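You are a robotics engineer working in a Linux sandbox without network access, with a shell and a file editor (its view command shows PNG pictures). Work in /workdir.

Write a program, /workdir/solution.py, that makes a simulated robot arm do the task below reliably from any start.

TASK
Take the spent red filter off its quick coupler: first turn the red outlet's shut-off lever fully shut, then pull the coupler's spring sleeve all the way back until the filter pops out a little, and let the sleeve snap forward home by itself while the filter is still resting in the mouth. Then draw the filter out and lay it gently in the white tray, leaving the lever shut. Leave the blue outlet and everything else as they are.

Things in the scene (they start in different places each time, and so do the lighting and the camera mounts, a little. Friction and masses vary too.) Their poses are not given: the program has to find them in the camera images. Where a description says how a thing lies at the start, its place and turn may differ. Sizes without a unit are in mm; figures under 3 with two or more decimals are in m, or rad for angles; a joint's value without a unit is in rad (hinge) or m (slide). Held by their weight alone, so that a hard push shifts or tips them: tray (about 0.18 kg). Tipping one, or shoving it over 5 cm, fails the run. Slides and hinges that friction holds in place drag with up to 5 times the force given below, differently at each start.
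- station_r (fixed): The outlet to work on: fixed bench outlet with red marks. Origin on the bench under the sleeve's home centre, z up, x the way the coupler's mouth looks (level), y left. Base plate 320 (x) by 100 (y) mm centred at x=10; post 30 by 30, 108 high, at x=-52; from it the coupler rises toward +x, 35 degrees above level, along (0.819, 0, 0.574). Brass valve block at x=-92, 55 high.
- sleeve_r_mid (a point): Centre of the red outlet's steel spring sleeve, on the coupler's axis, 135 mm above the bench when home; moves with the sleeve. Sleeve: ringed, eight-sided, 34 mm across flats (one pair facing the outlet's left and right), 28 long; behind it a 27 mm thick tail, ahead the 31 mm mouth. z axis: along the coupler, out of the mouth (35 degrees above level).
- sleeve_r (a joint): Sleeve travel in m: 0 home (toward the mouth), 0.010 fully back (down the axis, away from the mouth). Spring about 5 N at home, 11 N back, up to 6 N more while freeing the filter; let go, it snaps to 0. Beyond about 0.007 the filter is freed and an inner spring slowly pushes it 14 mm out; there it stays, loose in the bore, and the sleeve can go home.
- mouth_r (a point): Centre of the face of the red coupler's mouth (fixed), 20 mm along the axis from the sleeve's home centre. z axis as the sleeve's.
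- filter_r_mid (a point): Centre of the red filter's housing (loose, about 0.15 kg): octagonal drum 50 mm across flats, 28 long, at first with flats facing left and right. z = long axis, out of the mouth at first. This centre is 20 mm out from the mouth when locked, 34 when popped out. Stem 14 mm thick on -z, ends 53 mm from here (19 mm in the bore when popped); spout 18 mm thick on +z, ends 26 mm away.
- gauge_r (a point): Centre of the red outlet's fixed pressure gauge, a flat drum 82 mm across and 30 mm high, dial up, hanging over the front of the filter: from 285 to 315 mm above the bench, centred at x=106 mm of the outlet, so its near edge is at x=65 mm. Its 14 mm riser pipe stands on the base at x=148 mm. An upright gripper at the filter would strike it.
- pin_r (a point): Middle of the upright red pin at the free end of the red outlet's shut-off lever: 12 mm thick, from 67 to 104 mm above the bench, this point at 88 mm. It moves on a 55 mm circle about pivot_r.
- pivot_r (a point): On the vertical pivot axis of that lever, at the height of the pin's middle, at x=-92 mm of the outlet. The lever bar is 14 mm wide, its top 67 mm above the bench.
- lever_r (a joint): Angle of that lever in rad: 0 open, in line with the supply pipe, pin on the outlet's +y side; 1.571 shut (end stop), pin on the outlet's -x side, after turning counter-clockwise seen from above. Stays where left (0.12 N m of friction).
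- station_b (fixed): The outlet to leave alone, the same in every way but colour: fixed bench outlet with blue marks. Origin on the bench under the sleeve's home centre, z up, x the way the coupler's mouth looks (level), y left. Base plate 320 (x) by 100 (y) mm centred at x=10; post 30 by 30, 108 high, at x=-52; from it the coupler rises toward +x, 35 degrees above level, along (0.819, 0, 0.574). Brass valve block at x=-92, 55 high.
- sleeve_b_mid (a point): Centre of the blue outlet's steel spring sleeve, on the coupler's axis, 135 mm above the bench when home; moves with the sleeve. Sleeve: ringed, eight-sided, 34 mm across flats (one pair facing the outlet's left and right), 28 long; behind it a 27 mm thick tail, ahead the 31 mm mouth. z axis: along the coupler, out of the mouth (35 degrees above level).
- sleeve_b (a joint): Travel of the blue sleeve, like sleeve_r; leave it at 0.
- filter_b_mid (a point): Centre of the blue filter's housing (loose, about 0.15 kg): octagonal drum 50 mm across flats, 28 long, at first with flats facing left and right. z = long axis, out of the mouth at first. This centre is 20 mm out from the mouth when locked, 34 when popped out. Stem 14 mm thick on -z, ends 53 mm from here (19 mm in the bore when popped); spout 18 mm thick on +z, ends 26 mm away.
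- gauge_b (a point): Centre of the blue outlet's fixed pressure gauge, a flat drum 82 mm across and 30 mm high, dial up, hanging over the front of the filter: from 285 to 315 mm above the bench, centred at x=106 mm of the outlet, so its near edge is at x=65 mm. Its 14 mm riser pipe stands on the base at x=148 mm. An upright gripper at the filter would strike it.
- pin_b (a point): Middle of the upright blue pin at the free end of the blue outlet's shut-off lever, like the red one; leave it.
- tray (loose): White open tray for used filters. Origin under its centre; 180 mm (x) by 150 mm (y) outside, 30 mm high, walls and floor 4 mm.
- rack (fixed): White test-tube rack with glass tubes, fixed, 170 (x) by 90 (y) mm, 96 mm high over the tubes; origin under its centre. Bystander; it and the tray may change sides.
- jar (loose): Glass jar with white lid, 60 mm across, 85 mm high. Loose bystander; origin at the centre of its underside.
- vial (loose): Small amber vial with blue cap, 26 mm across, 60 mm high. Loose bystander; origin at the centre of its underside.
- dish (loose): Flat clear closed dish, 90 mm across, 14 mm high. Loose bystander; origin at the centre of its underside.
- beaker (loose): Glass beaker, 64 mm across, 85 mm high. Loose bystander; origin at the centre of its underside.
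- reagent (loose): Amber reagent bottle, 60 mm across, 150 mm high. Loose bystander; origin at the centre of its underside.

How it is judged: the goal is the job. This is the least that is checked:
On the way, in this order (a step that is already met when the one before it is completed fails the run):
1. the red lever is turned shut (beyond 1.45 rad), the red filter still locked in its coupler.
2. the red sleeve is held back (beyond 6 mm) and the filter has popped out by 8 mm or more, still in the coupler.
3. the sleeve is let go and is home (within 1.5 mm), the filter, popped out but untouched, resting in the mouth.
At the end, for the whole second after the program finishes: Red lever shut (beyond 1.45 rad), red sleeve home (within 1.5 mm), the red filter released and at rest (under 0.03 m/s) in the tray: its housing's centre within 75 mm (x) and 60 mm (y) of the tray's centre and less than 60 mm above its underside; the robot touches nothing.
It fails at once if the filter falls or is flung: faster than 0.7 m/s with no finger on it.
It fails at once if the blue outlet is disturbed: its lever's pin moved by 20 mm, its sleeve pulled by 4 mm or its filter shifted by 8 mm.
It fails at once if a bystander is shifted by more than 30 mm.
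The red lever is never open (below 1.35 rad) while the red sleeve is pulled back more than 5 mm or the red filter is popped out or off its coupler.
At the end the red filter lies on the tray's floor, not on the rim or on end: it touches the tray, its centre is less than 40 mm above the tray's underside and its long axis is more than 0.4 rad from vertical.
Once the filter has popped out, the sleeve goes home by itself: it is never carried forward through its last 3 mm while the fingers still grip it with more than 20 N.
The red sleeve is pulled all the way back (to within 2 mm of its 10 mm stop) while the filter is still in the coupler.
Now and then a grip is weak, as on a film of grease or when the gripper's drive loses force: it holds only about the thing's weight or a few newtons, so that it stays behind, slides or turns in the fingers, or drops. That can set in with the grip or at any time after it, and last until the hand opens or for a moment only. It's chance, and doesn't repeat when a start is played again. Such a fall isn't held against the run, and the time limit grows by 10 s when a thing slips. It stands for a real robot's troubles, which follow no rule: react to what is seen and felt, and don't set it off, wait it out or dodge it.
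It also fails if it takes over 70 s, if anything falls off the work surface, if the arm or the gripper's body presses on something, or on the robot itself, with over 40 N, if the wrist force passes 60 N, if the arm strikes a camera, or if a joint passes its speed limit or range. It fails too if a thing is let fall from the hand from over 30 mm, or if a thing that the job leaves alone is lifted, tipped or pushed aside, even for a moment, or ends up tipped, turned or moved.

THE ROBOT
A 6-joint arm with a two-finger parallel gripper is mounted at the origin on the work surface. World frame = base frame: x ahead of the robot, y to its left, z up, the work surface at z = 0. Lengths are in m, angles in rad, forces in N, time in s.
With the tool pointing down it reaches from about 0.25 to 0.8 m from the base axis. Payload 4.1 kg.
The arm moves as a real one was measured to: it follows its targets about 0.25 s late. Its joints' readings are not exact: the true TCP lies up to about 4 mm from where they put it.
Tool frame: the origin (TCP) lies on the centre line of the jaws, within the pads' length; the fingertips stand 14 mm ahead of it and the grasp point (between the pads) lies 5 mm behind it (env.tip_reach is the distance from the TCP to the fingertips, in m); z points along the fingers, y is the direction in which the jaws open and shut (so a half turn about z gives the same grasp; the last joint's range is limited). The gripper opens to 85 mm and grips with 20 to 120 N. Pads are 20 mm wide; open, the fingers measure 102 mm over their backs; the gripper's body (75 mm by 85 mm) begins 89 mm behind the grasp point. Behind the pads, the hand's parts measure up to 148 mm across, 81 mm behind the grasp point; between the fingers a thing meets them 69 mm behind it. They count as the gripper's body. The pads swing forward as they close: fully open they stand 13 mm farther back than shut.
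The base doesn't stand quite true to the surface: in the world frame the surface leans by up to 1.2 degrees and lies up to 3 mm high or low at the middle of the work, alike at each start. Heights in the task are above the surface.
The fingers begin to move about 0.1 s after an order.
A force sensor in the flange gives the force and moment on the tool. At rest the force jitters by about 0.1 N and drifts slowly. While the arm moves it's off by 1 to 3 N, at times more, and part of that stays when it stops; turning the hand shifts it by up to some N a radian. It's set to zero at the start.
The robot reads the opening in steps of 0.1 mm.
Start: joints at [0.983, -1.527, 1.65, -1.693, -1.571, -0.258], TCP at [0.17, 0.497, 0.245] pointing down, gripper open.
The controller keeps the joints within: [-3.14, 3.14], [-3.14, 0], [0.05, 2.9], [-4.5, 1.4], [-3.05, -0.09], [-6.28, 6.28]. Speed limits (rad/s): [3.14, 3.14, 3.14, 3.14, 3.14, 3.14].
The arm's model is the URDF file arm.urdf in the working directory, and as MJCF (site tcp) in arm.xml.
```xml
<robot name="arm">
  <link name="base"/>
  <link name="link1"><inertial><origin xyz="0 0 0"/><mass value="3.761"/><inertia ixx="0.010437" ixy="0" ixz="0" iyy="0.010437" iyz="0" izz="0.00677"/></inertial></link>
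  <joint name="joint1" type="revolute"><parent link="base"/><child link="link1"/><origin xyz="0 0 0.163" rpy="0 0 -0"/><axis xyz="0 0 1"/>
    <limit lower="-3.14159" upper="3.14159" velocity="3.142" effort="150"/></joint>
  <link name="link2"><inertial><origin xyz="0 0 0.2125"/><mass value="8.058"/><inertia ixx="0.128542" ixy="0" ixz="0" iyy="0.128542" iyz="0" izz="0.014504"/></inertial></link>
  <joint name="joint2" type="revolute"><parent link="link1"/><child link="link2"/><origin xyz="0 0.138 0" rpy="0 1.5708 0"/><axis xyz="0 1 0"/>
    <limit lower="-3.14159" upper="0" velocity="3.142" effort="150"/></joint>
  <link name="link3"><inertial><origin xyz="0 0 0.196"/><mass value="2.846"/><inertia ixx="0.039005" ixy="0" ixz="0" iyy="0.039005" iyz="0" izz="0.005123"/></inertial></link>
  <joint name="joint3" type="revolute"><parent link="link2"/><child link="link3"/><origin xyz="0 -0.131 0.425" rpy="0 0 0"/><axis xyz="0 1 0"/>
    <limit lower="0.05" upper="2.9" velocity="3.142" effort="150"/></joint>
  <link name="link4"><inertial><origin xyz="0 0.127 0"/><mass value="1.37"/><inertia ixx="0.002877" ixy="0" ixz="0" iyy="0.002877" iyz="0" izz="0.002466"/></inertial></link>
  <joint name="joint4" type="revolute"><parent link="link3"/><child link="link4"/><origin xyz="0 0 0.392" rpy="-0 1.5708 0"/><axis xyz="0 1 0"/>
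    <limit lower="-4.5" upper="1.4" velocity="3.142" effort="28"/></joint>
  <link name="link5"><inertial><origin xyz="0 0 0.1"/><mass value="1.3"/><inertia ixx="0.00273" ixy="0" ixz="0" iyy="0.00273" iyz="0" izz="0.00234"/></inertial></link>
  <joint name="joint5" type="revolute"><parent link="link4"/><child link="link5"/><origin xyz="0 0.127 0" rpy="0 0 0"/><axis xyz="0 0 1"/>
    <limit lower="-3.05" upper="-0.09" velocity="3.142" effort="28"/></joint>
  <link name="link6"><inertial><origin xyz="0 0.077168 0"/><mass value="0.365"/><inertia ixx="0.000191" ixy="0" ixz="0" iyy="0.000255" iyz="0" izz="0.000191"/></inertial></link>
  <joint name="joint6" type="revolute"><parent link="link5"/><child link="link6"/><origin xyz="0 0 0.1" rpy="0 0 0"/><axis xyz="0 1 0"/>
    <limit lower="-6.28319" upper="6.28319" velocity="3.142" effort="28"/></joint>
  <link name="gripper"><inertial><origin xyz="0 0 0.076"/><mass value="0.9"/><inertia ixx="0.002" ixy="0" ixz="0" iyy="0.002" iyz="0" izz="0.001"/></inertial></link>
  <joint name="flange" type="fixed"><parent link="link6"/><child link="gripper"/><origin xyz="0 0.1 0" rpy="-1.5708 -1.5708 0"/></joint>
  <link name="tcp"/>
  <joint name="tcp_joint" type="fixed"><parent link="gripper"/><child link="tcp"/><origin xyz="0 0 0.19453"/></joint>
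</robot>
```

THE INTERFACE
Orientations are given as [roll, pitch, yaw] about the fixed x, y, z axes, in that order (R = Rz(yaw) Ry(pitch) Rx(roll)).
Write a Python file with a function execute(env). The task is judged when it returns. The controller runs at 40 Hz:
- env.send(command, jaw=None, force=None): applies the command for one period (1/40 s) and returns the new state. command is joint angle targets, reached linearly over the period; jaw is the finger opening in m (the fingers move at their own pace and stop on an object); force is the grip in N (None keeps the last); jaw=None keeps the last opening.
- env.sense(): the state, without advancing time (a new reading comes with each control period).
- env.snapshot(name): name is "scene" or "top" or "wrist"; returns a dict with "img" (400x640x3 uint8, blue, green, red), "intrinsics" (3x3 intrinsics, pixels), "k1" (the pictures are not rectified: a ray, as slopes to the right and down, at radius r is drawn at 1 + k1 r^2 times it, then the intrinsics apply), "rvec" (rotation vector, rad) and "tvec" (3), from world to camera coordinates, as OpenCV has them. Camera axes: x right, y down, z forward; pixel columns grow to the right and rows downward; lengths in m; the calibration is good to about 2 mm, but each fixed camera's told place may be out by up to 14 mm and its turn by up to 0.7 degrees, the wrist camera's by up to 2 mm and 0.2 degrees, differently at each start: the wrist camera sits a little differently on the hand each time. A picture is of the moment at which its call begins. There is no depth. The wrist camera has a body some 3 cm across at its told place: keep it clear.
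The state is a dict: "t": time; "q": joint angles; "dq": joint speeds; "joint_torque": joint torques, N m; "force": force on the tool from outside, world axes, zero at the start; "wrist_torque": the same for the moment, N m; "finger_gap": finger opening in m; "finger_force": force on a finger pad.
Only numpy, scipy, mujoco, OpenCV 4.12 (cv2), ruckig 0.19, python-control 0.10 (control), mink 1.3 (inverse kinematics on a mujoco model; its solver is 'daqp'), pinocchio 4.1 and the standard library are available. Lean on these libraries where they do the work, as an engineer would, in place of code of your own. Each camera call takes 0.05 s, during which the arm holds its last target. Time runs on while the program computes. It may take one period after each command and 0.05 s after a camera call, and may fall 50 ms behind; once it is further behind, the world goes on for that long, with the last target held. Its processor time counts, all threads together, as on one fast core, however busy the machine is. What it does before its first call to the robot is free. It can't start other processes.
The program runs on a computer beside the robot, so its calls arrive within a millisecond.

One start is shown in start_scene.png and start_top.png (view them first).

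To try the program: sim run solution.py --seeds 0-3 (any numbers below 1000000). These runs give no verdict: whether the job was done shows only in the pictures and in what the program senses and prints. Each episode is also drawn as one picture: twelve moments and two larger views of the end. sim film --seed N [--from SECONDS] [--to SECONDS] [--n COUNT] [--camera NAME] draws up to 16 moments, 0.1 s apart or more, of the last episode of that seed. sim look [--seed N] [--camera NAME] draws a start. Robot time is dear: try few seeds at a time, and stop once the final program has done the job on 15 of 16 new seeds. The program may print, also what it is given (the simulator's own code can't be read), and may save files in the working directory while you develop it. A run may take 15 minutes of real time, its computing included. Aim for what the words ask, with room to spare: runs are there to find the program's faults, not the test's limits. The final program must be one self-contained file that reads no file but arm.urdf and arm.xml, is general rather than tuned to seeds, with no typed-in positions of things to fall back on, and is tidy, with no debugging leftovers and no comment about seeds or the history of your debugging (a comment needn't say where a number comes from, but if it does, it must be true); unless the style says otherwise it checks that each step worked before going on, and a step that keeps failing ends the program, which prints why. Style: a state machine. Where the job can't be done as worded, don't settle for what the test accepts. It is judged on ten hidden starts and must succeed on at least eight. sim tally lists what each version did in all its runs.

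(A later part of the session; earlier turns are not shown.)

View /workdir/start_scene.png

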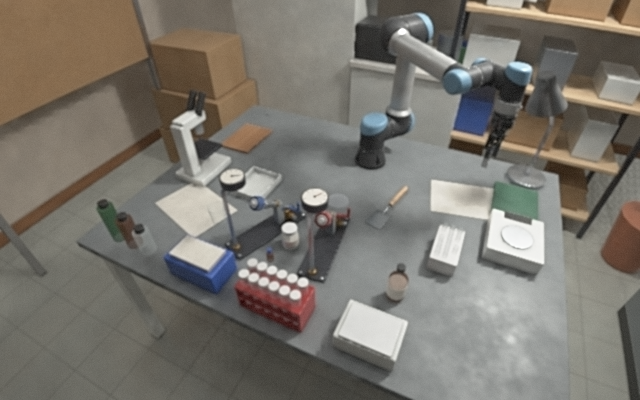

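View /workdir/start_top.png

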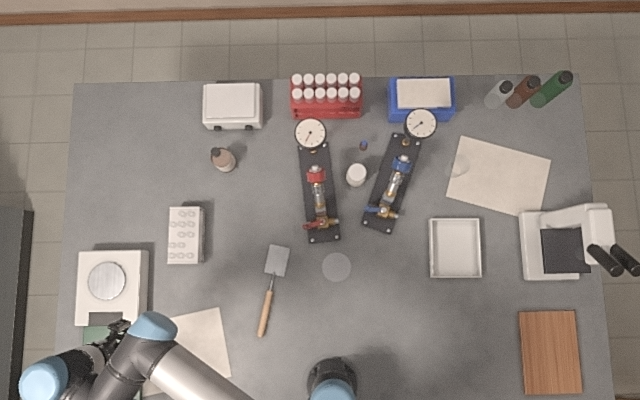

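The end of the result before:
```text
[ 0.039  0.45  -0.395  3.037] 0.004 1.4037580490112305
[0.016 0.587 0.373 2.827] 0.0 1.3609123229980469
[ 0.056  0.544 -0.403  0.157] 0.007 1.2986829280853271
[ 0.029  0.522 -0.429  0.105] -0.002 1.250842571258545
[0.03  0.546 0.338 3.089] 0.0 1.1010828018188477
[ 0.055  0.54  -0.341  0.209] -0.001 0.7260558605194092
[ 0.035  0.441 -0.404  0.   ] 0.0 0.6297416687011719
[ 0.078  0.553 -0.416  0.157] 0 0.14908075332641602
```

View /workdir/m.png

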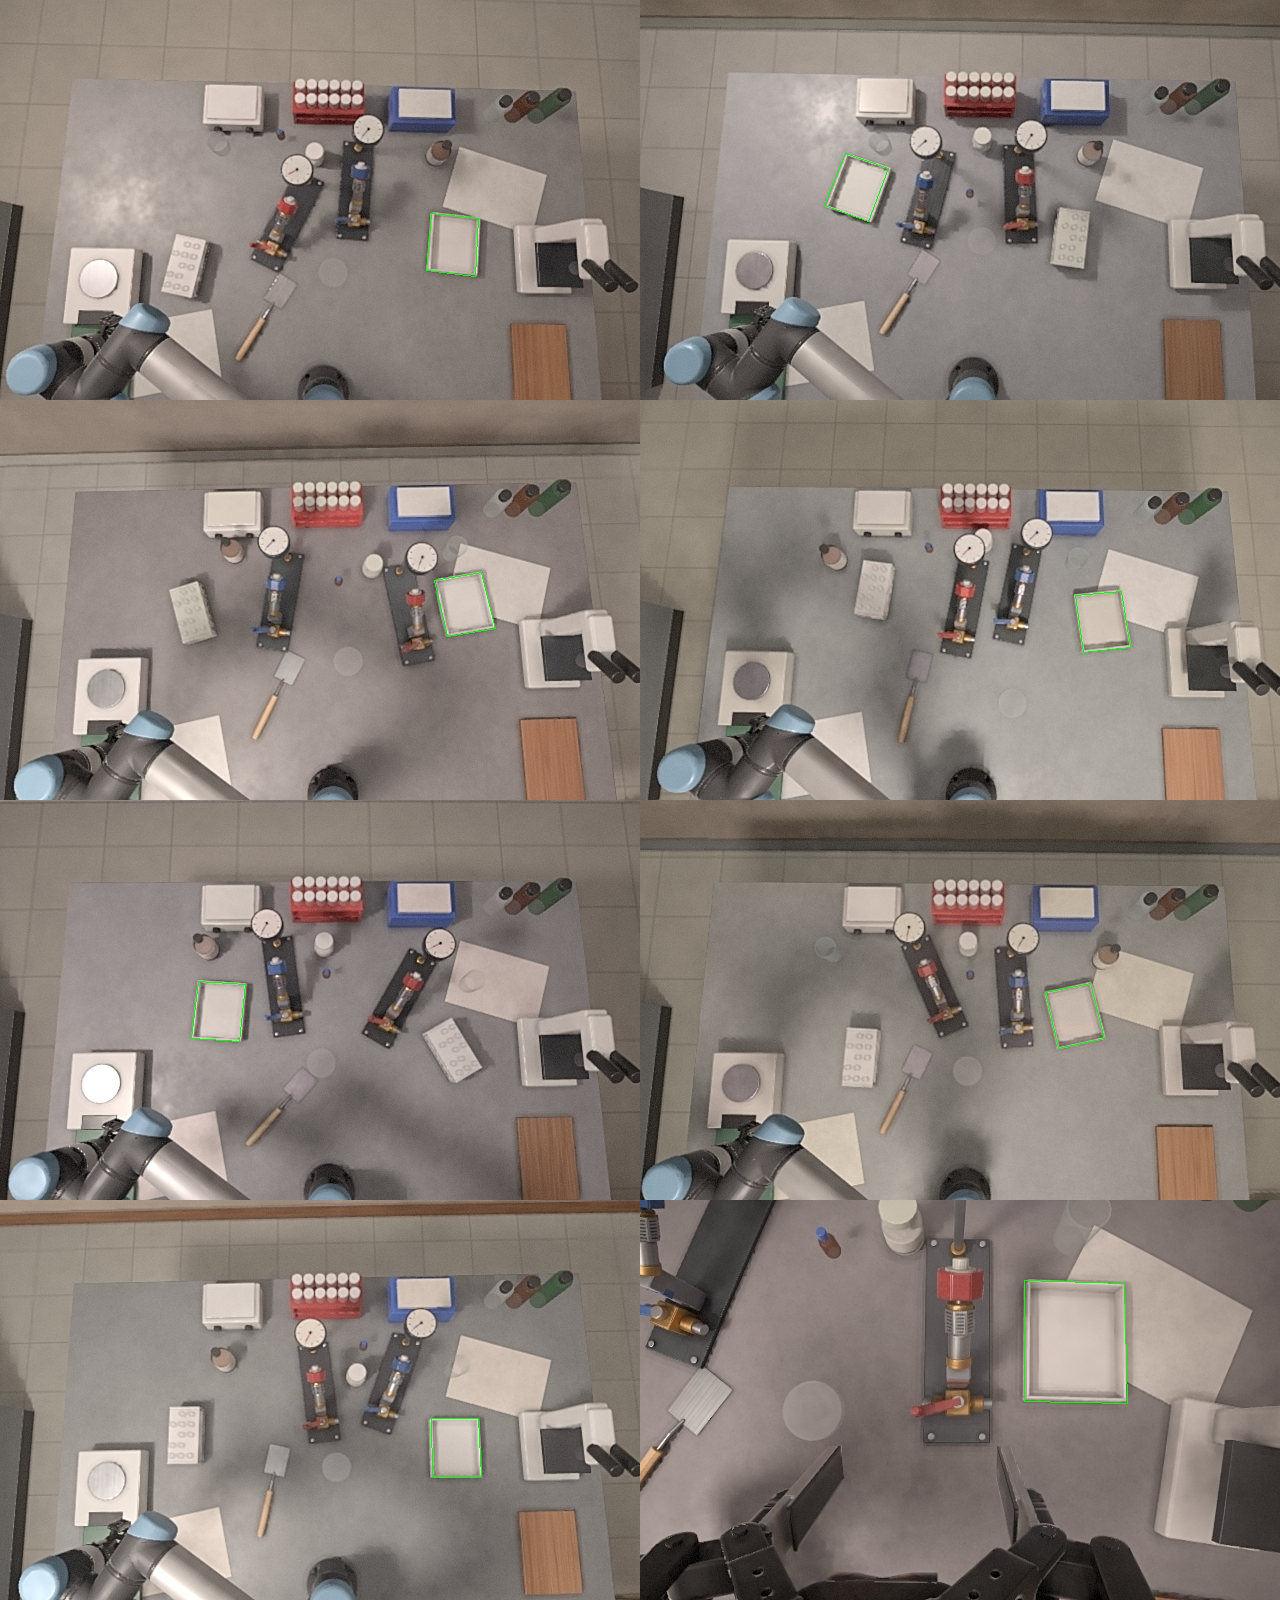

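```bash
cd /workdir; python3 -c "
import pickle,numpy as np
np.set_printoptions(precision=2,suppress=True,linewidth=150)
o,l=pickle.load(open('d/p1_1460.pk','rb'))
for s,T,M in l[:40:2]+l[40::8]: print(round(s['t'],2),T[:3,3]*1e3,M[:3,3]*1e3,s['force'])
"; python3 -c "import matplotlib; print(matplotlib.__version__)"
```

```text
0.12 [170.01 496.7  245.17] [170.02 496.69 245.15] [-0.01 -0.04 -0.19]
0.17 [170.01 496.7  245.49] [170.01 496.7  245.14] [-0.23  0.14  0.  ]
0.23 [170.01 496.7  246.72] [170.03 496.69 245.18] [-0.18 -0.32 -0.25]
0.28 [170.01 496.7  249.44] [170.   496.68 245.25] [-0.2   0.23 -0.15]
0.33 [170.01 496.7  254.11] [170.   496.66 245.58] [-0.02 -0.25 -0.56]
0.38 [170.01 496.7  260.77] [169.98 496.66 246.46] [-0.03 -0.22 -1.36]
0.42 [170.01 496.7  269.14] [169.98 496.64 248.2 ] [ 0.08  0.27 -1.97]
0.47 [170.01 496.7  278.65] [169.97 496.64 251.12] [-0.16 -1.61 -1.35]
0.53 [170.01 496.7  288.69] [169.99 496.68 255.36] [-0.23 -1.16 -1.14]
0.57 [170.01 496.7  298.67] [170.04 496.76 260.99] [-0.95 -0.45 -0.26]
0.62 [170.01 496.7  307.98] [170.12 496.87 267.78] [-0.44 -0.23 -0.43]
0.68 [170.01 496.7  316.02] [170.21 497.   275.55] [-0.09  0.4  -1.37]
0.72 [170.01 496.7  322.25] [170.28 497.11 283.83] [ 0.17  0.54 -1.52]
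0.78 [170.01 496.7  326.47] [170.34 497.2  292.19] [-0.53 -0.52 -1.89]
0.82 [170.01 496.7  328.82] [170.37 497.26 300.2 ] [ 0.31  0.72 -1.97]
0.88 [170.01 496.7  329.79] [170.39 497.26 307.36] [ 1.05 -0.07 -1.  ]
0.93 [170.01 496.7  330.  ] [170.35 497.21 313.41] [-0.09 -0.45 -1.02]
0.97 [170.02 496.69 330.  ] [170.3  497.14 318.19] [ 0.21  0.15 -0.96]
1.02 [170.14 496.39 330.  ] [170.24 497.06 321.76] [-0.17 -0.05 -0.64]
1.07 [170.59 495.25 330.  ] [170.21 496.96 324.34] [-0.29 -0.47 -1.1 ]
1.12 [171.61 492.72 330.  ] [170.21 496.78 326.13] [ 0.49 -0.15 -1.35]
1.32 [183.05 464.27 330.  ] [172.38 491.08 329.12] [-0.38  0.63 -0.15]
1.52 [205.66 408.06 330.  ] [183.16 465.57 330.12] [-1.14 -0.94 -1.02]
1.73 [231.77 343.13 330.  ] [204.35 415.99 331.08] [ 1.89 -1.18  1.36]
1.93 [257.88 278.19 330.  ] [229.97 354.55 331.52] [ 0.78 -1.49 -1.28]
2.12 [284.   213.24 330.  ] [256.19 290.26 331.36] [-0.3  -0.95  0.37]
2.33 [310.12 148.3  330.  ] [282.27 225.69 330.93] [ 1.71 -0.48 -0.38]
2.52 [336.24  83.35 330.  ] [308.21 161.43 330.42] [-1.22 -1.65  0.21]
2.73 [362.35  18.41 330.  ] [334.22  97.43 330.1 ] [ 1.67 -1.27 -0.51]
2.92 [388.47 -46.54 330.  ] [360.29  33.21 329.99] [ 0.01 -1.71 -1.58]
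3.12 [ 413.5  -108.79  330.  ] [386.23 -31.49 330.23] [-2.16 -0.61 -1.34]
3.33 [ 429.45 -148.44  330.  ] [409.91 -92.58 330.42] [ 0.55 -3.17  0.31]
3.52 [ 433.93 -159.57  330.  ] [ 425.62 -135.57  330.19] [ 0.07 -2.33 -0.47]
3.73 [ 433.96 -159.66  330.  ] [ 431.97 -153.84  329.97] [ 0.37 -1.39 -0.01]
3.92 [ 433.96 -159.66  330.  ] [ 433.54 -158.44  330.02] [ 0.51 -1.31 -0.03]
4.12 [ 433.96 -159.66  330.  ] [ 433.88 -159.42  329.99] [-0.19 -1.6   0.05]
4.38 [ 434.13 -159.65  328.45] [ 433.96 -159.63  330.  ] [-0.09 -1.78  0.18]
4.58 [ 436.61 -159.39  306.05] [ 434.34 -159.7   326.91] [-0.47 -1.54  0.71]
4.78 [ 441.06 -158.92  265.78] [ 436.66 -159.71  307.22] [-0.65 -2.18 -0.47]
4.97 [ 443.69 -158.64  241.95] [ 440.51 -159.43  273.59] [-0.79 -1.5  -0.81]
5.17 [ 443.91 -158.62  240.  ] [ 442.98 -158.88  249.71] [ 0.63 -2.56 -1.7 ]
5.38 [ 443.91 -158.62  240.  ] [ 443.71 -158.66  242.14] [ 0.51 -2.36 -0.65]
5.58 [ 443.91 -158.62  240.  ] [ 443.87 -158.62  240.42] [ 0.75 -2.16 -0.27]
5.83 [ 443.96 -158.61  240.  ] [ 443.89 -158.63  240.05] [ 1.19 -1.9  -0.27]
6.03 [ 449.74 -158.01  239.41] [ 444.37 -158.59  239.99] [ 0.53 -1.79 -0.22]
6.22 [ 468.64 -156.02  237.51] [ 450.6  -157.95  239.21] [-1.02 -2.27 -0.37]
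6.42 [ 487.65 -154.02  235.6 ] [ 466.82 -156.46  236.79] [ 0.53 -2.71 -0.55]
6.62 [ 493.58 -153.4   235.01] [ 483.61 -154.89  234.86] [ 0.17 -0.7   0.42]
6.83 [ 493.63 -153.39  235.  ] [ 491.16 -153.84  234.72] [-0.84 -2.42 -0.79]
7.03 [ 493.63 -153.39  235.  ] [ 493.11 -153.5   234.91] [-0.69 -2.62 -0.14]
7.22 [ 493.63 -153.39  235.  ] [ 493.52 -153.42  234.98] [-0.   -2.33  0.19]
3.11.2
```

```bash
cd /workdir; cat > solution.py <<'E'
"""Shut the red outlet, free its filter from the quick coupler and lay it in the tray.

The top camera gives rough places, the wrist camera exact ones, and the force sensor
finds the end stops and the tray's floor. `Job` is the state machine: every state
checks its own result and returns the next state.

Poses are 4x4 matrices, in the world frame unless named otherwise. Units: m, rad, N, s.
"""
import itertools

import cv2
import mink
import mujoco
import numpy as np
import ruckig
from scipy.interpolate import BPoly
from scipy.optimize import least_squares
from scipy.spatial.transform import Rotation


# ---------------------------------------------------------------- geometry

def rot(axis, angle):
    return Rotation.from_euler(axis, angle).as_matrix()


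def pose(p=(0, 0, 0), R=np.eye(3)):
    T = np.eye(4)
    T[:3, :3], T[:3, 3] = R, p
    return T


def apply(T, points):
    return np.asarray(points) @ T[:3, :3].T + T[:3, 3]


def shifted(T, offset):
    return pose(T[:3, 3] + offset, T[:3, :3])


def heading(v):
    return np.arctan2(v[1], v[0])


def hand(p, yaw=0.0, lean=0.0):
    """Tool pose with level jaws: camera toward `yaw`, wrist leaning back by `lean`."""
    return pose(p, rot("z", yaw) @ rot("y", -lean) @ np.diag([1.0, -1.0, -1.0]))


def prism(radius, sides, z0, z1, y=0.0):
    angles = (np.arange(sides) + 0.5) * 2 * np.pi / sides
    return np.array([[radius * np.cos(a), y + radius * np.sin(a), z]
                     for a in angles for z in (z0, z1)])


UP = np.array([0.0, 0.0, 1.0])

# The outlet, in its own frame.
RISE = np.radians(35)
COUPLER = pose((0, 0, 0.135), rot("y", np.pi / 2 - RISE))  # sleeve's home, z out of the mouth
LOCKED, POPPED = 0.040, 0.054       # the filter's centre along the coupler
STROKE = 0.010                      # the sleeve's travel
PIVOT = np.array([-0.092, 0.0, 0.0])
PIN_RADIUS = 0.055
SHUT = np.pi / 2
LEVER = np.vstack([prism(0.006, 16, 0.067, 0.104, PIN_RADIUS),
                   list(itertools.product((-0.007, 0.007), (-0.004, 0.055), (0.060, 0.067)))])

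# The filter's housing, and the tray.
DRUM_WIDTH = 0.050
DRUM = prism(DRUM_WIDTH / 2 / np.cos(np.pi / 8), 8, -0.014, 0.014)
TRAY_HALF = np.array([0.088, 0.073])  # to the middle of the walls
TRAY_RIM, TRAY_FLOOR = 0.030, 0.004

# The robot's work.
DT = 1 / 40
OPEN = 0.085
HIGH = 0.35           # TCP height at which the hand clears the gauges
BUMP_FORCE = 30.0
SAFE_GAP = 0.02
MAX_TRIES = 4


class Trouble(Exception):
    """A step did not work; the message says why."""


# ---------------------------------------------------------------- vision

DIRECTIONS = np.array([f(np.arange(32) * np.pi / 16) for f in (np.cos, np.sin)])


class View:
    """A picture with its camera model."""

    def __init__(self, shot):
        self.img = shot["img"]
        self.K = np.array(shot["intrinsics"], float)
        self.k1 = shot["k1"]
        self.R = cv2.Rodrigues(np.array(shot["rvec"], float))[0]
        self.t = np.ravel(shot["tvec"])
        self.eye = -self.R.T @ self.t
        self.b, self.g, self.r = cv2.split(self.img.astype(np.float32))

    def project(self, points):
        c = np.asarray(points) @ self.R.T + self.t
        n = c[..., :2] / c[..., 2:]
        n = n * (1 + self.k1 * np.minimum((n * n).sum(-1, keepdims=True), 2))
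        return n * np.diag(self.K)[:2] + self.K[:2, 2]

    def at_height(self, pixel, z):
        n = cv2.undistortPoints(np.array([[pixel]], float), self.K, np.array([self.k1, 0, 0, 0]))
        ray = np.append(n, 1) @ self.R
        return self.eye + ray * (z - self.eye[2]) / ray[2]

    def sample(self, channel, grid):
        """Values of a picture-sized array at a 2-D grid of world points."""
        return cv2.remap(channel, self.project(grid).astype(np.float32), None, cv2.INTER_LINEAR)

    def colour(self, name):
        """How much of a colour each pixel has: in grey levels, and for its brightness."""
        amount = {"red": lambda: self.r - self.g - np.maximum(self.g - self.b, 0),
                  "blue": lambda: self.b - self.r,
                  "brass": lambda: self.g - self.b}[name]()
        return amount, amount / (cv2.max(self.r, self.b) + 25)

    def outline(self, points):
        """Convex outline of projected points: its extent along each of DIRECTIONS."""
        return (self.project(points) @ DIRECTIONS).max(0)

    def red_outline(self, points, reach):
        """Outline of the red patch most like the model's, within `reach` pixels, or None."""
        expected = self.outline(points)
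        amount, share = self.colour("red")
        mask = cv2.morphologyEx((share > 0.2).astype(np.uint8), cv2.MORPH_OPEN, np.ones((3, 3)))
        count, labels, stats, _ = cv2.connectedComponentsWithStats(mask)
        best, best_cost = None, np.inf
        for i in np.flatnonzero(stats[1:, 4] > 60) + 1:
            x, y, w, h = stats[i, :4]
            box = np.s_[y:y + h, x:x + w]
            inside = labels[box] == i
            patch = inside & (amount[box] > 0.5 * np.median(amount[box][inside]))
            found = ((np.argwhere(patch)[:, ::-1] + (x, y)) @ DIRECTIONS).max(0) + 0.3
            miss = found - expected
            offset = np.abs(miss - np.roll(miss, 16)).max() / 2
            cost = offset + 2 * np.abs(miss + np.roll(miss, 16)).mean()
            if offset < reach and cost < best_cost:
                best, best_cost = found, cost
        return best


def fit_red(views, model, start, spread, reach):
    """Fit `model(x)`, a list of red convex parts, to the views.

    `spread` is how far x may be expected to lie from `start`. Returns x and the mean
    misfit in pixels, which is infinite if a part is not seen.
    """
    start = np.array(start, float)
    seen = [(view, k, view.red_outline(part, reach))
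            for view in views for k, part in enumerate(model(start))]
    if any(found is None for _, _, found in seen):
        return start, np.inf

    def misfit(x):
        parts = model(x)
        return np.concatenate([view.outline(parts[k]) - found for view, k, found in seen])

    x = least_squares(lambda x: np.append(misfit(x), (x - start) / spread), start,
                      loss="soft_l1", f_scale=0.7, x_scale=spread, max_nfev=25, ftol=1e-4).x
    return x, np.abs(misfit(x)).mean()


def drum_at(outlet, along):
    return apply(outlet @ COUPLER @ pose((0, 0, along)), DRUM)


def lever_at(outlet, angle):
    return apply(outlet @ pose(PIVOT, rot("z", angle)), LEVER)


def spot_outlet(top, colour):
    """Rough outlet pose: a coloured drum between a lever and a dial, over a dark plate."""
    share = cv2.GaussianBlur(top.colour(colour)[1], (0, 0), 1)
    bright = cv2.GaussianBlur(top.g, (0, 0), 1) / 160
    drum = apply(COUPLER, (0, 0, LOCKED))
    lever = [PIVOT + (-0.2 * y, y, 0.07) for y in (0.02, 0.035, 0.05)]
    plate = list(itertools.product((-0.125, -0.05, 0, 0.05, 0.1), (-0.038, 0.038), (0.008,)))
    dial = prism(0.02, 8, 0.315, 0.315) + (0.106, 0, 0)
    turns = rot("z", np.radians(np.arange(-180, 180, 2)))
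    _, _, stats, centres = cv2.connectedComponentsWithStats((share > 0.2).astype(np.uint8))
    best, best_score = None, 0.4
    for pixel in centres[(stats[:, 4] > 50) & (stats[:, 4] < 700)]:
        centre = top.at_height(pixel, drum[2])

        def mean(channel, points):
            return top.sample(channel, centre + (points - drum) @ turns.transpose(0, 2, 1)).mean(1)

        score = 2 * mean(share, lever) + mean(bright, dial) - mean(bright, plate)
        if score.max() > best_score:
            R = turns[score.argmax()]
            best, best_score = pose(centre - R @ drum, R), score.max()
    if best is None:
        raise Trouble(f"the top camera shows no {colour} outlet")
    return best


def spot_trays(view, centre, half_size, cell):
    """Likely tray poses in a region as (score, pose), best first.

    The picture is redrawn as a plan at the rim's height and searched, turn by turn,
    for four thin bright lines around a smooth bright floor.
    """
    X, Y = np.meshgrid(*(c + np.arange(-h, h, cell) for c, h in zip(centre, half_size)))
    white = np.log(cv2.min(view.b, view.r) + 10)
    plan = view.sample(white, np.dstack([X, Y, np.full_like(X, TRAY_RIM)]))
    plan = cv2.GaussianBlur(plan, (0, 0), 0.7) - np.median(plan)
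    size = int(np.hypot(*plan.shape))
    nx, ny = np.round(TRAY_HALF / cell).astype(int)
    k = round(0.007 / cell)
    floor = (int(1.3 * nx), int(1.3 * ny))
    found = []
    for degrees in range(0, 180, 3):
        middle = np.array(plan.shape[::-1]) / 2
        M = cv2.getRotationMatrix2D(tuple(middle), degrees, 1)
        M[:, 2] += size / 2 - middle
        turned = cv2.warpAffine(plan, M, (size, size))
        sides = []
        for axis, n, along, across in ((1, nx, (1, 2 * ny - 5), (1, 3)),
                                       (0, ny, (2 * nx - 5, 1), (3, 1))):
            ridge = turned - cv2.max(np.roll(turned, k, axis), np.roll(turned, -k, axis))
            line = cv2.dilate(cv2.blur(np.clip(ridge, -0.02, 0.08), along), np.ones(across))
            sides += [np.roll(line, n, axis), np.roll(line, -n, axis)]
        rough = cv2.blur(np.abs(turned - cv2.blur(turned, (7, 7))), floor)
        dark = np.maximum(0.2 - cv2.blur(turned, floor), 0)
        score = (sum(sides) + np.minimum.reduce(sides)) / 5 - rough - 0.1 * dark
        _, peak, _, where = cv2.minMaxLoc(score)
        xy = cv2.invertAffineTransform(M) @ (*where, 1) * cell + (X[0, 0], Y[0, 0])
        found.append((peak, pose((*xy, 0), rot("z", np.radians(degrees)))))
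    distinct = []
    for peak, T in sorted(found, key=lambda f: -f[0]):
        if all(np.linalg.norm(T[:2, 3] - other[:2, 3]) > 0.06 for _, other in distinct):
            distinct.append((peak, T))
    return distinct


def sleeve_travel(view, outlet):
    """How far the sleeve is back, from the length of brass mouth that it leaves bare."""
    step, bare_at_home = 0.00025, 0.006
    along, around = np.meshgrid(np.arange(-0.003, 0.024, step), np.linspace(-0.6, 0.6, 9))
    skin = np.dstack([-0.0155 * np.cos(around), 0.0155 * np.sin(around), along])
    brass = np.median(view.sample(view.colour("brass")[1], apply(outlet @ COUPLER, skin)), 0)
    steel = np.percentile(brass, 10)
    return step * np.count_nonzero(brass > (steel + np.percentile(brass, 90)) / 2) - bare_at_home


# ---------------------------------------------------------------- motion

class Path:
    """Bezier curve from one tool pose to another, turning evenly on the way."""

    def __init__(self, start, end, via=()):
        self.R = start[:3, :3]
        self.turn = Rotation.from_matrix(end[:3, :3] @ self.R.T).as_rotvec()
        curve = BPoly(np.array([start[:3, 3], *via, end[:3, 3]])[:, None], [0, 1])
        self.u = np.linspace(0, 1, 200)
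        self.curve = curve
        steps = np.hypot(np.linalg.norm(np.diff(curve(self.u), axis=0), axis=1),
                         (0.25 * np.linalg.norm(self.turn) + 1e-6) * self.u[1])
        self.s = np.append(0, np.cumsum(steps))
        self.length = self.s[-1]

    def __call__(self, share):
        p = self.curve(np.interp(share * self.length, self.s, self.u))
        return pose(p, Rotation.from_rotvec(share * self.turn).as_matrix() @ self.R)


class Arm:
    """Cartesian motion, the gripper and the senses."""

    def __init__(self, env):
        self.env = env
        self.model = mujoco.MjModel.from_xml_path("arm.xml")
        self.config = mink.Configuration(self.model)
        self.task = mink.FrameTask("tcp", "site", position_cost=1.0, orientation_cost=1.0)
        self.state = env.sense()
        self.q = np.array(self.state["q"])
        self.target = self.measured()
        self.forces = [np.array(self.state["force"])]
        self.bias = np.zeros(3)

    def measured(self):
        self.config.update(np.array(self.state["q"]))
        return self.config.get_transform_frame_to_world("tcp", "site").as_matrix()

    def solve(self, T, q):
        """Joint angles near q for the tool pose T, or None if there are none in range."""
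        self.config.update(q)
        self.task.set_target(mink.SE3.from_matrix(T))
        for _ in range(30):
            step = mink.solve_ik(self.config, [self.task], 1.0, "daqp", 1e-6, limits=[])
            size = np.abs(step).max()
            self.config.integrate_inplace(step, min(1.0, 0.4 / (size + 1e-9)))
            if size < 1e-3:
                q = self.config.q.copy()
                low, high = self.model.jnt_range.T
                return q if np.all((q > low + 0.05) & (q < high - 0.05)) else None
        return None

    def step(self, T=None, jaw=None, grip=None):
        if T is not None:
            q = self.solve(T, self.q)
            if q is None or np.abs(q - self.q).max() > 2.8 * DT:
                raise Trouble("the arm cannot follow its path")
            self.q, self.target = q, T
        self.state = self.env.send(self.q, jaw=jaw, force=grip)
        self.forces = self.forces[-2:] + [np.array(self.state["force"])]

    def wait(self, seconds):
        for _ in range(round(seconds / DT)):
            self.step()

    def settle(self):
        self.wait(0.1)
        for _ in range(40):
            if np.abs(self.state["q"] - self.q).max() < 6e-4 or np.abs(self.state["dq"]).max() < 0.004:
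                break
            self.step()

    def tare(self):
        self.bias = np.mean(self.forces, axis=0)

    def force(self):
        return np.mean(self.forces, axis=0) - self.bias

    def look(self, camera="wrist"):
        return View(self.env.snapshot(camera))

    def follow(self, path, length, speed, until=None):
        """Run along path(0..1). Returns the share at which `until()` stopped it, or None."""
        goal = ruckig.InputParameter(1)
        accel = float(np.clip(2.5 * speed, 0.3, 1.5))
        goal.target_position, goal.max_velocity = [length], [speed]
        goal.max_acceleration, goal.max_jerk = [accel], [8 * accel]
        profile = ruckig.Trajectory(1)
        ruckig.Ruckig(1).calculate(goal, profile)
        for t in np.arange(DT, profile.duration + DT, DT):
            share = profile.at_time(min(t, profile.duration))[0][0] / length
            self.step(path(share))
            if until and until():
                return share
            if np.linalg.norm(self.force()) > BUMP_FORCE:
                self.halt()
                raise Trouble("the hand met something unexpected")
        return None

    def move(self, T, speed=0.3, via=(), until=None):
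        """Move to T; returns True if `until()` stopped the move."""
        path = Path(self.target, T, via)
        return self.follow(path, path.length, speed, until) is not None

    def halt(self):
        """Draw the target back to where the arm is, which the target runs ahead of."""
        here = np.array(self.state["q"])
        self.target = self.measured()
        while np.abs(here - self.q).max() > 1e-9:
            self.q = self.q + np.clip(here - self.q, -2 * DT, 2 * DT)
            self.step()

    def back_off(self, distance, speed=0.3):
        self.move(self.target @ pose((0, 0, -distance)), speed)

    def open(self, gap):
        self.step(jaw=gap)
        for _ in range(40):
            if self.state["finger_gap"] > gap - 0.002:
                return
            self.step()
        raise Trouble("the fingers do not open")

    def give_way(self, axes):
        """The target, moved a little with the outside force along the given tool axes."""
        push = self.target[:3, :3].T @ self.force() * axes
        push -= np.clip(push, -1.0, 1.0)
        return self.target @ pose(np.clip(1.5e-4 * push, -0.005, 0.005) * DT)

    def grasp(self, width, grip):
        """Close on a thing, letting it centre the hand; returns whether it is that wide."""
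        self.step(jaw=0.0, grip=grip)
        gaps = []
        for _ in range(80):
            self.step(self.give_way((0, 1, 0)))
            gaps.append(self.state["finger_gap"])
            closed = len(gaps) > 12 and np.ptp(gaps[-6:]) < 0.0003
            if closed and abs(self.force() @ self.target[:3, 1]) < 3:
                break
        return abs(gaps[-1] - width) < 0.005


class Room:
    """Clearance between an envelope of the robot and the outlets."""

    RANGE = 0.05

    def __init__(self, arm, outlets, camera_in_tool):
        self.arm = arm
        spec = mujoco.MjSpec.from_file("arm.xml")
        geom = mujoco.mjtGeom
        tcp = spec.site("tcp").pos

        def rod(body, kind, a, b, radius):
            fixed = body == spec.worldbody
            body.add_geom(type=kind, fromto=[*a, *b], size=[radius, 0, 0], margin=self.RANGE * fixed,
                          contype=int(fixed), conaffinity=int(not fixed))

        for link, a, b, radius in (
                ("link3", (0, 0, 0), (0, 0, 0.392), 0.045),
                ("link4", (0, -0.025, 0), (0, 0.127, 0), 0.045),
                ("link5", (0, 0, -0.02), (0, 0, 0.1), 0.045),
                ("link6", (0, -0.025, 0), (0, 0.15, 0), 0.045),
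                ("gripper", tcp + (0, -0.055, -0.085), tcp + (0, 0.055, -0.085), 0.022),
                ("gripper", (0, 0, 0), tcp + (0, 0, -0.125), 0.043),
                ("gripper", (0, 0, 0.02), tcp + camera_in_tool, 0.022),
                ("gripper", tcp + (0, -0.055, -0.07), tcp + (0, -0.035, 0), 0.012),
                ("gripper", tcp + (0, 0.055, -0.07), tcp + (0, 0.035, 0), 0.012)):
            rod(spec.body(link), geom.mjGEOM_CAPSULE, a, b, radius)
        for outlet, far_end in outlets:
            for a, b, radius in (
                    ((0.106, 0, 0.285), (0.106, 0, 0.315), 0.041),
                    ((0.148, 0, 0), (0.148, 0, 0.285), 0.008),
                    ((-0.052, 0, 0), (-0.052, 0, 0.11), 0.021),
                    ((-0.092, -0.055, 0.04), (-0.092, 0.055, 0.04), 0.022),
                    (apply(COUPLER, (0, 0, -0.06)), apply(COUPLER, (0, 0, far_end)), 0.02)):
                rod(spec.worldbody, geom.mjGEOM_CYLINDER, apply(outlet, a), apply(outlet, b), radius)
        self.model = spec.compile()
        self.data = mujoco.MjData(self.model)

    def gap(self, poses):
        """The least clearance over a run of tool poses; negative if one is out of reach."""
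        q, least = self.arm.q, self.RANGE
        for T in poses:
            q = self.arm.solve(T, q)
            if q is None:
                return -1.0
            self.data.qpos[:] = q
            mujoco.mj_kinematics(self.model, self.data)
            mujoco.mj_collision(self.model, self.data)
            least = min([least, *self.data.contact.dist])
        return least

    def choose(self, options, poses_of):
        """The first option that keeps a safe gap, or else the roomiest that is free."""
        best, best_gap = None, 0.002
        for option in options:
            gap = self.gap(poses_of(option))
            if gap >= SAFE_GAP:
                return option
            if gap > best_gap:
                best, best_gap = option, gap
        if best is None:
            raise Trouble("there is no room for the arm")
        return best


# ---------------------------------------------------------------- the job

class Job:
    def __init__(self, env):
        self.arm = Arm(env)
        self.red = self.blue = self.tray = self.room = None
        self.tray_guesses = []
        self.lever = 0.0
        self.side_error = 0.0   # of the camera, across the coupler, as felt on the sleeve
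        self.held = None        # the filter's pose in the tool frame

    def run(self):
        tries = {}
        state = self.survey
        while state:
            name = state.__name__
            tries[name] = tries.get(name, 0) + 1
            if tries[name] > MAX_TRIES:
                print(f"Stopped: {name} keeps failing.")
                return
            print(f"{self.arm.state['t']:5.1f} s  {name}")
            try:
                state = state()
            except Trouble as trouble:
                print(f"         {trouble}")
        print(f"{self.arm.state['t']:5.1f} s  Done: the lever is shut and the filter lies in the tray.")

    # -- helpers

    def fly(self, T, until=None):
        """Move to T over the top of everything."""
        here, there = self.arm.target[:3, 3], T[:3, 3]
        via = [(*here[:2], HIGH + 0.03)] * 2 + [(*there[:2], HIGH + 0.03)] * 2
        self.arm.move(T, 0.65, via, until)

    def at_coupler(self, along, back=0.0):
        """Tool pose square to the coupler with the pads around a point on its axis."""
        p = apply(COUPLER, (0, self.side_error, along))
        return self.red @ hand(p, 0, RISE) @ pose((0, 0, 0.005 - back))

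    def at_lever(self, angle, height=0.090):
        """Tool pose upright over the pin's circle, a finger ahead of the pin and one behind."""
        return self.red @ pose(PIVOT, rot("z", angle)) @ hand((0, PIN_RADIUS, height), -np.pi / 2)

    def filter_along(self, view):
        """The filter's place along the coupler, or None if it is not seen on its axis."""
        def model(x):
            return [apply(self.red @ COUPLER @ pose(x), DRUM)]

        x, misfit = fit_red([view], model, (0, 0, POPPED), (0.0003, 0.001, 0.05), reach=80)
        print("DBG along", x, misfit)
        return x[2] if misfit < 4 else None

    def filter_in_hand(self):
        """The filter's pose in the tool frame, or None if it is not between the fingers."""
        tool = self.arm.measured()

        def held(x):
            return pose(x[:3], rot("y", np.pi / 2 + x[3]))

        x, misfit = fit_red([self.arm.look()], lambda x: [apply(tool @ held(x), DRUM)],
                            (0, 0, -0.005, 0), (0.01, 0.002, 0.005, 0.2), reach=70)
        print("DBG held", x, misfit)
        return held(x) if misfit < 5 and self.gripping() else None

    def gripping(self):
        return self.arm.state["finger_gap"] > 0.024

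    # -- states

    def survey(self):
        top = self.arm.look("top")
        self.red, self.blue = spot_outlet(top, "red"), spot_outlet(top, "blue")
        middle = (self.red[:2, 3] + self.blue[:2, 3]) / 2
        self.tray_guesses = [T for _, T in spot_trays(top, middle, (0.3, 0.68), 0.0035)
                             if 0.25 < np.linalg.norm(T[:2, 3]) < 0.85]
        return self.locate_tray

    def locate_tray(self):
        if not self.tray_guesses:
            raise Trouble("the top camera shows no further tray")
        guess = self.tray_guesses.pop(0)[:3, 3]
        self.fly(hand(guess + HIGH * UP, heading(guess)) @ pose((-0.05, 0, 0)))
        self.arm.settle()
        score, self.tray = spot_trays(self.arm.look(), guess, (0.16, 0.16), 0.002)[0]
        print("DBG tray", guess, self.tray[:3, 3], score)
        if score < 0.035:
            raise Trouble("the wrist camera shows no tray here")
        return self.locate_outlet

    def locate_outlet(self):
        arm, rough = self.arm, self.red
        side = np.sign((arm.target[:3, 3] - rough[:3, 3]) @ rough[:3, 1])
        self.fly(rough @ hand((-0.11, 0.09 * side, 0.28), 0, 0.45))
        arm.settle()
        views = [arm.look()]
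        for y, z in ((-0.07 * side, 0.28), (0, 0.24)):
            arm.move(rough @ hand((-0.11, y, z), 0, 0.45), 0.5)
            arm.settle()
            views.append(arm.look())

        def outlet(x):
            return rough @ pose(x[:3], Rotation.from_rotvec(x[3:6]).as_matrix())

        x, misfit = fit_red(views, lambda x: [drum_at(outlet(x), LOCKED), lever_at(outlet(x), x[6])],
                            np.zeros(7), (0.03, 0.03, 0.01, 0.004, 0.004, 0.2, 1.0), reach=70)
        print("DBG outlet", x, misfit)
        if misfit > 1.5:
            raise Trouble("the red outlet does not fit the wrist camera's pictures")
        self.red, self.lever = outlet(x), x[6]
        self.blue = shifted(self.blue, (self.red[:3, 3] - rough[:3, 3]) * (1, 1, 0))
        self.room = Room(arm, [(self.red, 0.02), (self.blue, 0.066)],
                         apply(np.linalg.inv(arm.measured()), views[-1].eye))
        print("DBG", self.red[:3, 3], self.blue[:3, 3], heading(self.red[:3,0]), heading(self.blue[:3,0]))
        return self.shut_lever

    def shut_lever(self):
        arm = self.arm
        arm.step(jaw=0.026, grip=60)
        arm.move(self.at_lever(self.lever, 0.14), 0.45)
        arm.settle()
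        arm.tare()
        arm.move(self.at_lever(self.lever), 0.12)

        def resistance():
            return -arm.force() @ np.cross(UP, -arm.target[:3, 0])

        def sweep(start, end, speed, limit):
            return arm.follow(lambda u: self.at_lever(start + u * (end - start)),
                              abs(end - start) * PIN_RADIUS, speed, lambda: resistance() > limit)

        # The pushing pad trails the hand's centre line by the pin's play between the fingers.
        play = (0.026 - 0.012) / 2 / PIN_RADIUS
        near = max(SHUT + play - 0.12, self.lever + 0.01)
        if sweep(self.lever, near, 0.045, 24) is None:
            sweep(near, SHUT + play + 0.15, 0.008, max(resistance(), 0) + 9)
        arm.halt()
        arm.step(jaw=0.05)
        arm.wait(0.3)
        arm.move(shifted(arm.target, 0.11 * UP))
        return self.check_lever

    def check_lever(self):
        self.arm.step(jaw=0.07)
        self.arm.settle()
        x, misfit = fit_red([self.arm.look()], lambda x: [lever_at(shifted(self.red, (*x[1:], 0)), x[0])],
                            (SHUT, 0, 0), (1.0, 0.002, 0.002), reach=70)
        print("DBG lever", x, misfit)
        if misfit > 2.5:
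            raise Trouble("the lever is not seen")
        self.lever = x[0]
        return self.pull_sleeve if self.lever > SHUT - 0.06 else self.shut_lever

    def pull_sleeve(self):
        arm = self.arm
        axis = (self.red @ COUPLER)[:3, 2]
        arm.step(jaw=0.056)
        arm.move(self.at_coupler(0, 0.06), 0.35)
        arm.move(self.at_coupler(0), 0.12)
        arm.settle()
        arm.tare()
        v = arm.look(); print("DBG travel", sleeve_travel(v, self.red)); self.filter_along(v)
        pulled = False
        try:
            if not arm.grasp(0.034, 45):
                raise Trouble("the fingers did not close on the sleeve")
            self.side_error = apply(np.linalg.inv(self.red), arm.target[:3, 3])[1]
            print("DBG side", self.side_error)
            arm.move(shifted(arm.target, -(STROKE + 0.004) * axis), 0.008,
                     until=lambda: arm.force() @ axis > 22)
            arm.halt()
            for _ in range(15):
                arm.wait(0.1)
                view = arm.look()
                travel, along = sleeve_travel(view, self.red), self.filter_along(view)
                print("DBG travel", travel)
                pulled = along is not None and along > POPPED - 0.002
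                if pulled:
                    break
        finally:
            arm.open(0.056)
        if not pulled:
            raise Trouble("the filter did not pop out with the sleeve held back")
        return self.check_sleeve

    def check_sleeve(self):
        self.arm.step(jaw=0.07)
        self.arm.wait(0.2)
        view = self.arm.look()
        print("DBG travel", sleeve_travel(view, self.red)); self.filter_along(view)
        return self.draw_filter

    def draw_filter(self):
        arm = self.arm
        axis = (self.red @ COUPLER)[:3, 2]
        arm.back_off(0.055)
        arm.move(self.at_coupler(POPPED, 0.055))
        arm.move(self.at_coupler(POPPED, 0.003), 0.12)
        arm.settle()
        arm.tare()
        self.filter_along(arm.look())
        if not arm.grasp(DRUM_WIDTH, 60):
            raise Trouble("the fingers did not close on the filter")
        self.filter_in_hand()
        arm.move(shifted(arm.target, 0.030 * axis), 0.03)
        arm.settle()
        self.held = self.filter_in_hand()
        arm.back_off(0.09, 0.2)
        return self.carry

    def lay_pose(self):
        """Tool pose that has the held filter lying on the tray's floor."""
        tilt = np.arctan2(-self.held[2, 2], self.held[0, 2])
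        outward = heading(self.tray[:2, 3])
        yaws = heading(self.tray[:3, 0]) + np.arange(4) * np.pi / 2
        yaws = sorted(yaws, key=lambda yaw: -np.cos(yaw - outward))[:3]
        options = []
        for lean, inset, yaw in itertools.product((0, 0.3), (0, 0.02), yaws):
            T = hand((0, 0, 0), yaw, np.clip(lean - tilt, -0.6, 0.6))
            spot = self.tray[:3, 3] + (TRAY_FLOOR + DRUM_WIDTH / 2) * UP + 0.01 * T[:3, 0] * (1, 1, 0)
            spot -= inset * rot("z", outward)[:, 0]
            options.append(shifted(T, spot - apply(T, self.held[:3, 3])))
        return self.room.choose(options, lambda T: [shifted(T, h * UP) for h in (0.14, 0.07, 0)])

    def carry(self):
        arm = self.arm
        over = shifted(self.lay_pose(), 0.14 * UP)
        here, there = arm.target[:3, 3], over[:3, 3]
        routes = [[(*(here[:2] * k), 0.25), (*(there[:2] * k), 0.25)] for k in (0.7, 0.55, 0.85)]
        via = self.room.choose(routes, lambda via: map(Path(arm.target, over, via), np.linspace(0.1, 1, 12)))
        print("DBG gaps", self.room.gap(map(Path(arm.target, over, via), np.linspace(0.1, 1, 12))), self.room.gap([self.lay_pose()]), over[:3,3])
        arm.move(over, 0.3, via)
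        return self.lay

    def lay(self):
        arm = self.arm
        arm.settle()
        self.held = self.filter_in_hand()
        down = self.lay_pose()
        arm.move(shifted(down, 0.018 * UP), 0.2)
        arm.settle()
        arm.tare()
        if not arm.move(shifted(down, -0.015 * UP), 0.012, until=lambda: arm.force()[2] > 3):
            raise Trouble("the tray's floor was not felt")
        arm.halt()
        print("DBG lay", arm.target[:3, 3] - down[:3, 3])
        arm.open(0.072)
        arm.wait(0.2)
        arm.move(shifted(arm.target, 0.14 * UP), 0.25)
        arm.settle()
        arm.look()
        return None


def execute(env):
    cv2.setNumThreads(1)
    Job(env).run()
E
cat > devtail.py <<'E'

import pickle as _pk, traceback as _tb
np.set_printoptions(precision=4,suppress=True,linewidth=150)
class _Rec:
    def __init__(s,e): s.e=e;s.log=[];s.shots=[];s.tip_reach=e.tip_reach;s.job=None
    def sense(s): return s.e.sense()
    def send(s,q,jaw=None,force=None):
        st=s.e.send(q,jaw=jaw,force=force);s.log.append((st,np.array(q),jaw,force));return st
    def snapshot(s,n):
        st=s.e.sense();c=s.e.snapshot(n);s.shots.append((n,st,c));return c
def execute(env):
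    cv2.setNumThreads(1)
    r=_Rec(env);j=Job(r)
    try: j.run()
    except Exception: print(_tb.format_exc())
    tag='%04d'%(abs(r.shots[0][2]['tvec'][0])*1e6%1e4)
    print('TAG',tag)
    _pk.dump(dict(log=r.log,shots=r.shots,red=j.red,blue=j.blue,tray=j.tray),open(f'd/r_{tag}.pk','wb'))
E
cat > dev.sh <<'E'
cat solution.py $2 devtail.py > dev.py; sim run dev.py --seeds $1
E
sh dev.sh 1
```

```text
seed 1: ran (48.15 s, 0.3 s of it while the program computed)
  peaks (forces smoothed over 0.04 s; joint_speed as a share of its limit): {'wrist_N': 38.68, 'joint_speed': 0.61}
  printed:
      0.0 s  survey
      0.0 s  locate_tray
    DBG tray [ 0.5418 -0.4023  0.    ] [ 0.5591 -0.4218  0.    ] 0.07263821363449097
      3.2 s  locate_outlet
    DBG outlet [ 0.0168 -0.0091 -0.0094  0.0575  0.0137  0.0484  0.2614] 1.1782804403751281
    DBG [ 0.5226 -0.2394 -0.0094] [0.5749 0.1504 0.    ] 0.18836074843393263 -0.24434609527920612
      7.8 s  shut_lever
     16.0 s  check_lever
    DBG lever [ 1.527  -0.0033 -0.0029] 1.2890831521040425
     16.6 s  pull_sleeve
    DBG travel 0.0022500000000000003
    DBG along [ 0.0005 -0.0005  0.0391] 1.4276707115540255
    DBG side -0.0030910654905103585
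             the hand met something unexpected
     21.0 s  pull_sleeve
    DBG travel 0.0022500000000000003
    DBG along [ 0.0006 -0.0002  0.0391] 1.4165479631327305
    DBG side -0.004060579626593452
    DBG along [ 0.002  -0.001   0.0562] 0.6879594053130123
    DBG travel 0.0014999999999999996
     26.7 s  check_sleeve
    DBG travel 0.0022500000000000003
    DBG along [ 0.0016 -0.001   0.0566] 0.8223362323059122
     26.9 s  draw_filter
    DBG along [ 0.0059 -0.0003  0.0521] 1.8612225296126903
    DBG held [-0.0063 -0.0063  0.0088 -0.1654] 2.0740004547731723
    DBG held [-0.0012 -0.0042  0.002  -0.1001] 1.494891930672658
     33.0 s  carry
    DBG gaps 0.05 0.05 [ 0.5567 -0.4333  0.1711]
     35.4 s  lay
    DBG held [-0.0052 -0.0052  0.0036 -0.2611] 1.9473598651396942
             the tray's floor was not felt
     40.7 s  lay
    DBG held [-0.0034 -0.0054 -0.0012 -0.3125] 2.0751461939697515
    DBG lay [ 0.0001 -0.0001 -0.0084]
     46.8 s  Done: the lever is shut and the filter lies in the tray.
    TAG 7575
seed 1 drawn, picture: /workdir/pics/film_5_1.png
1 run
```

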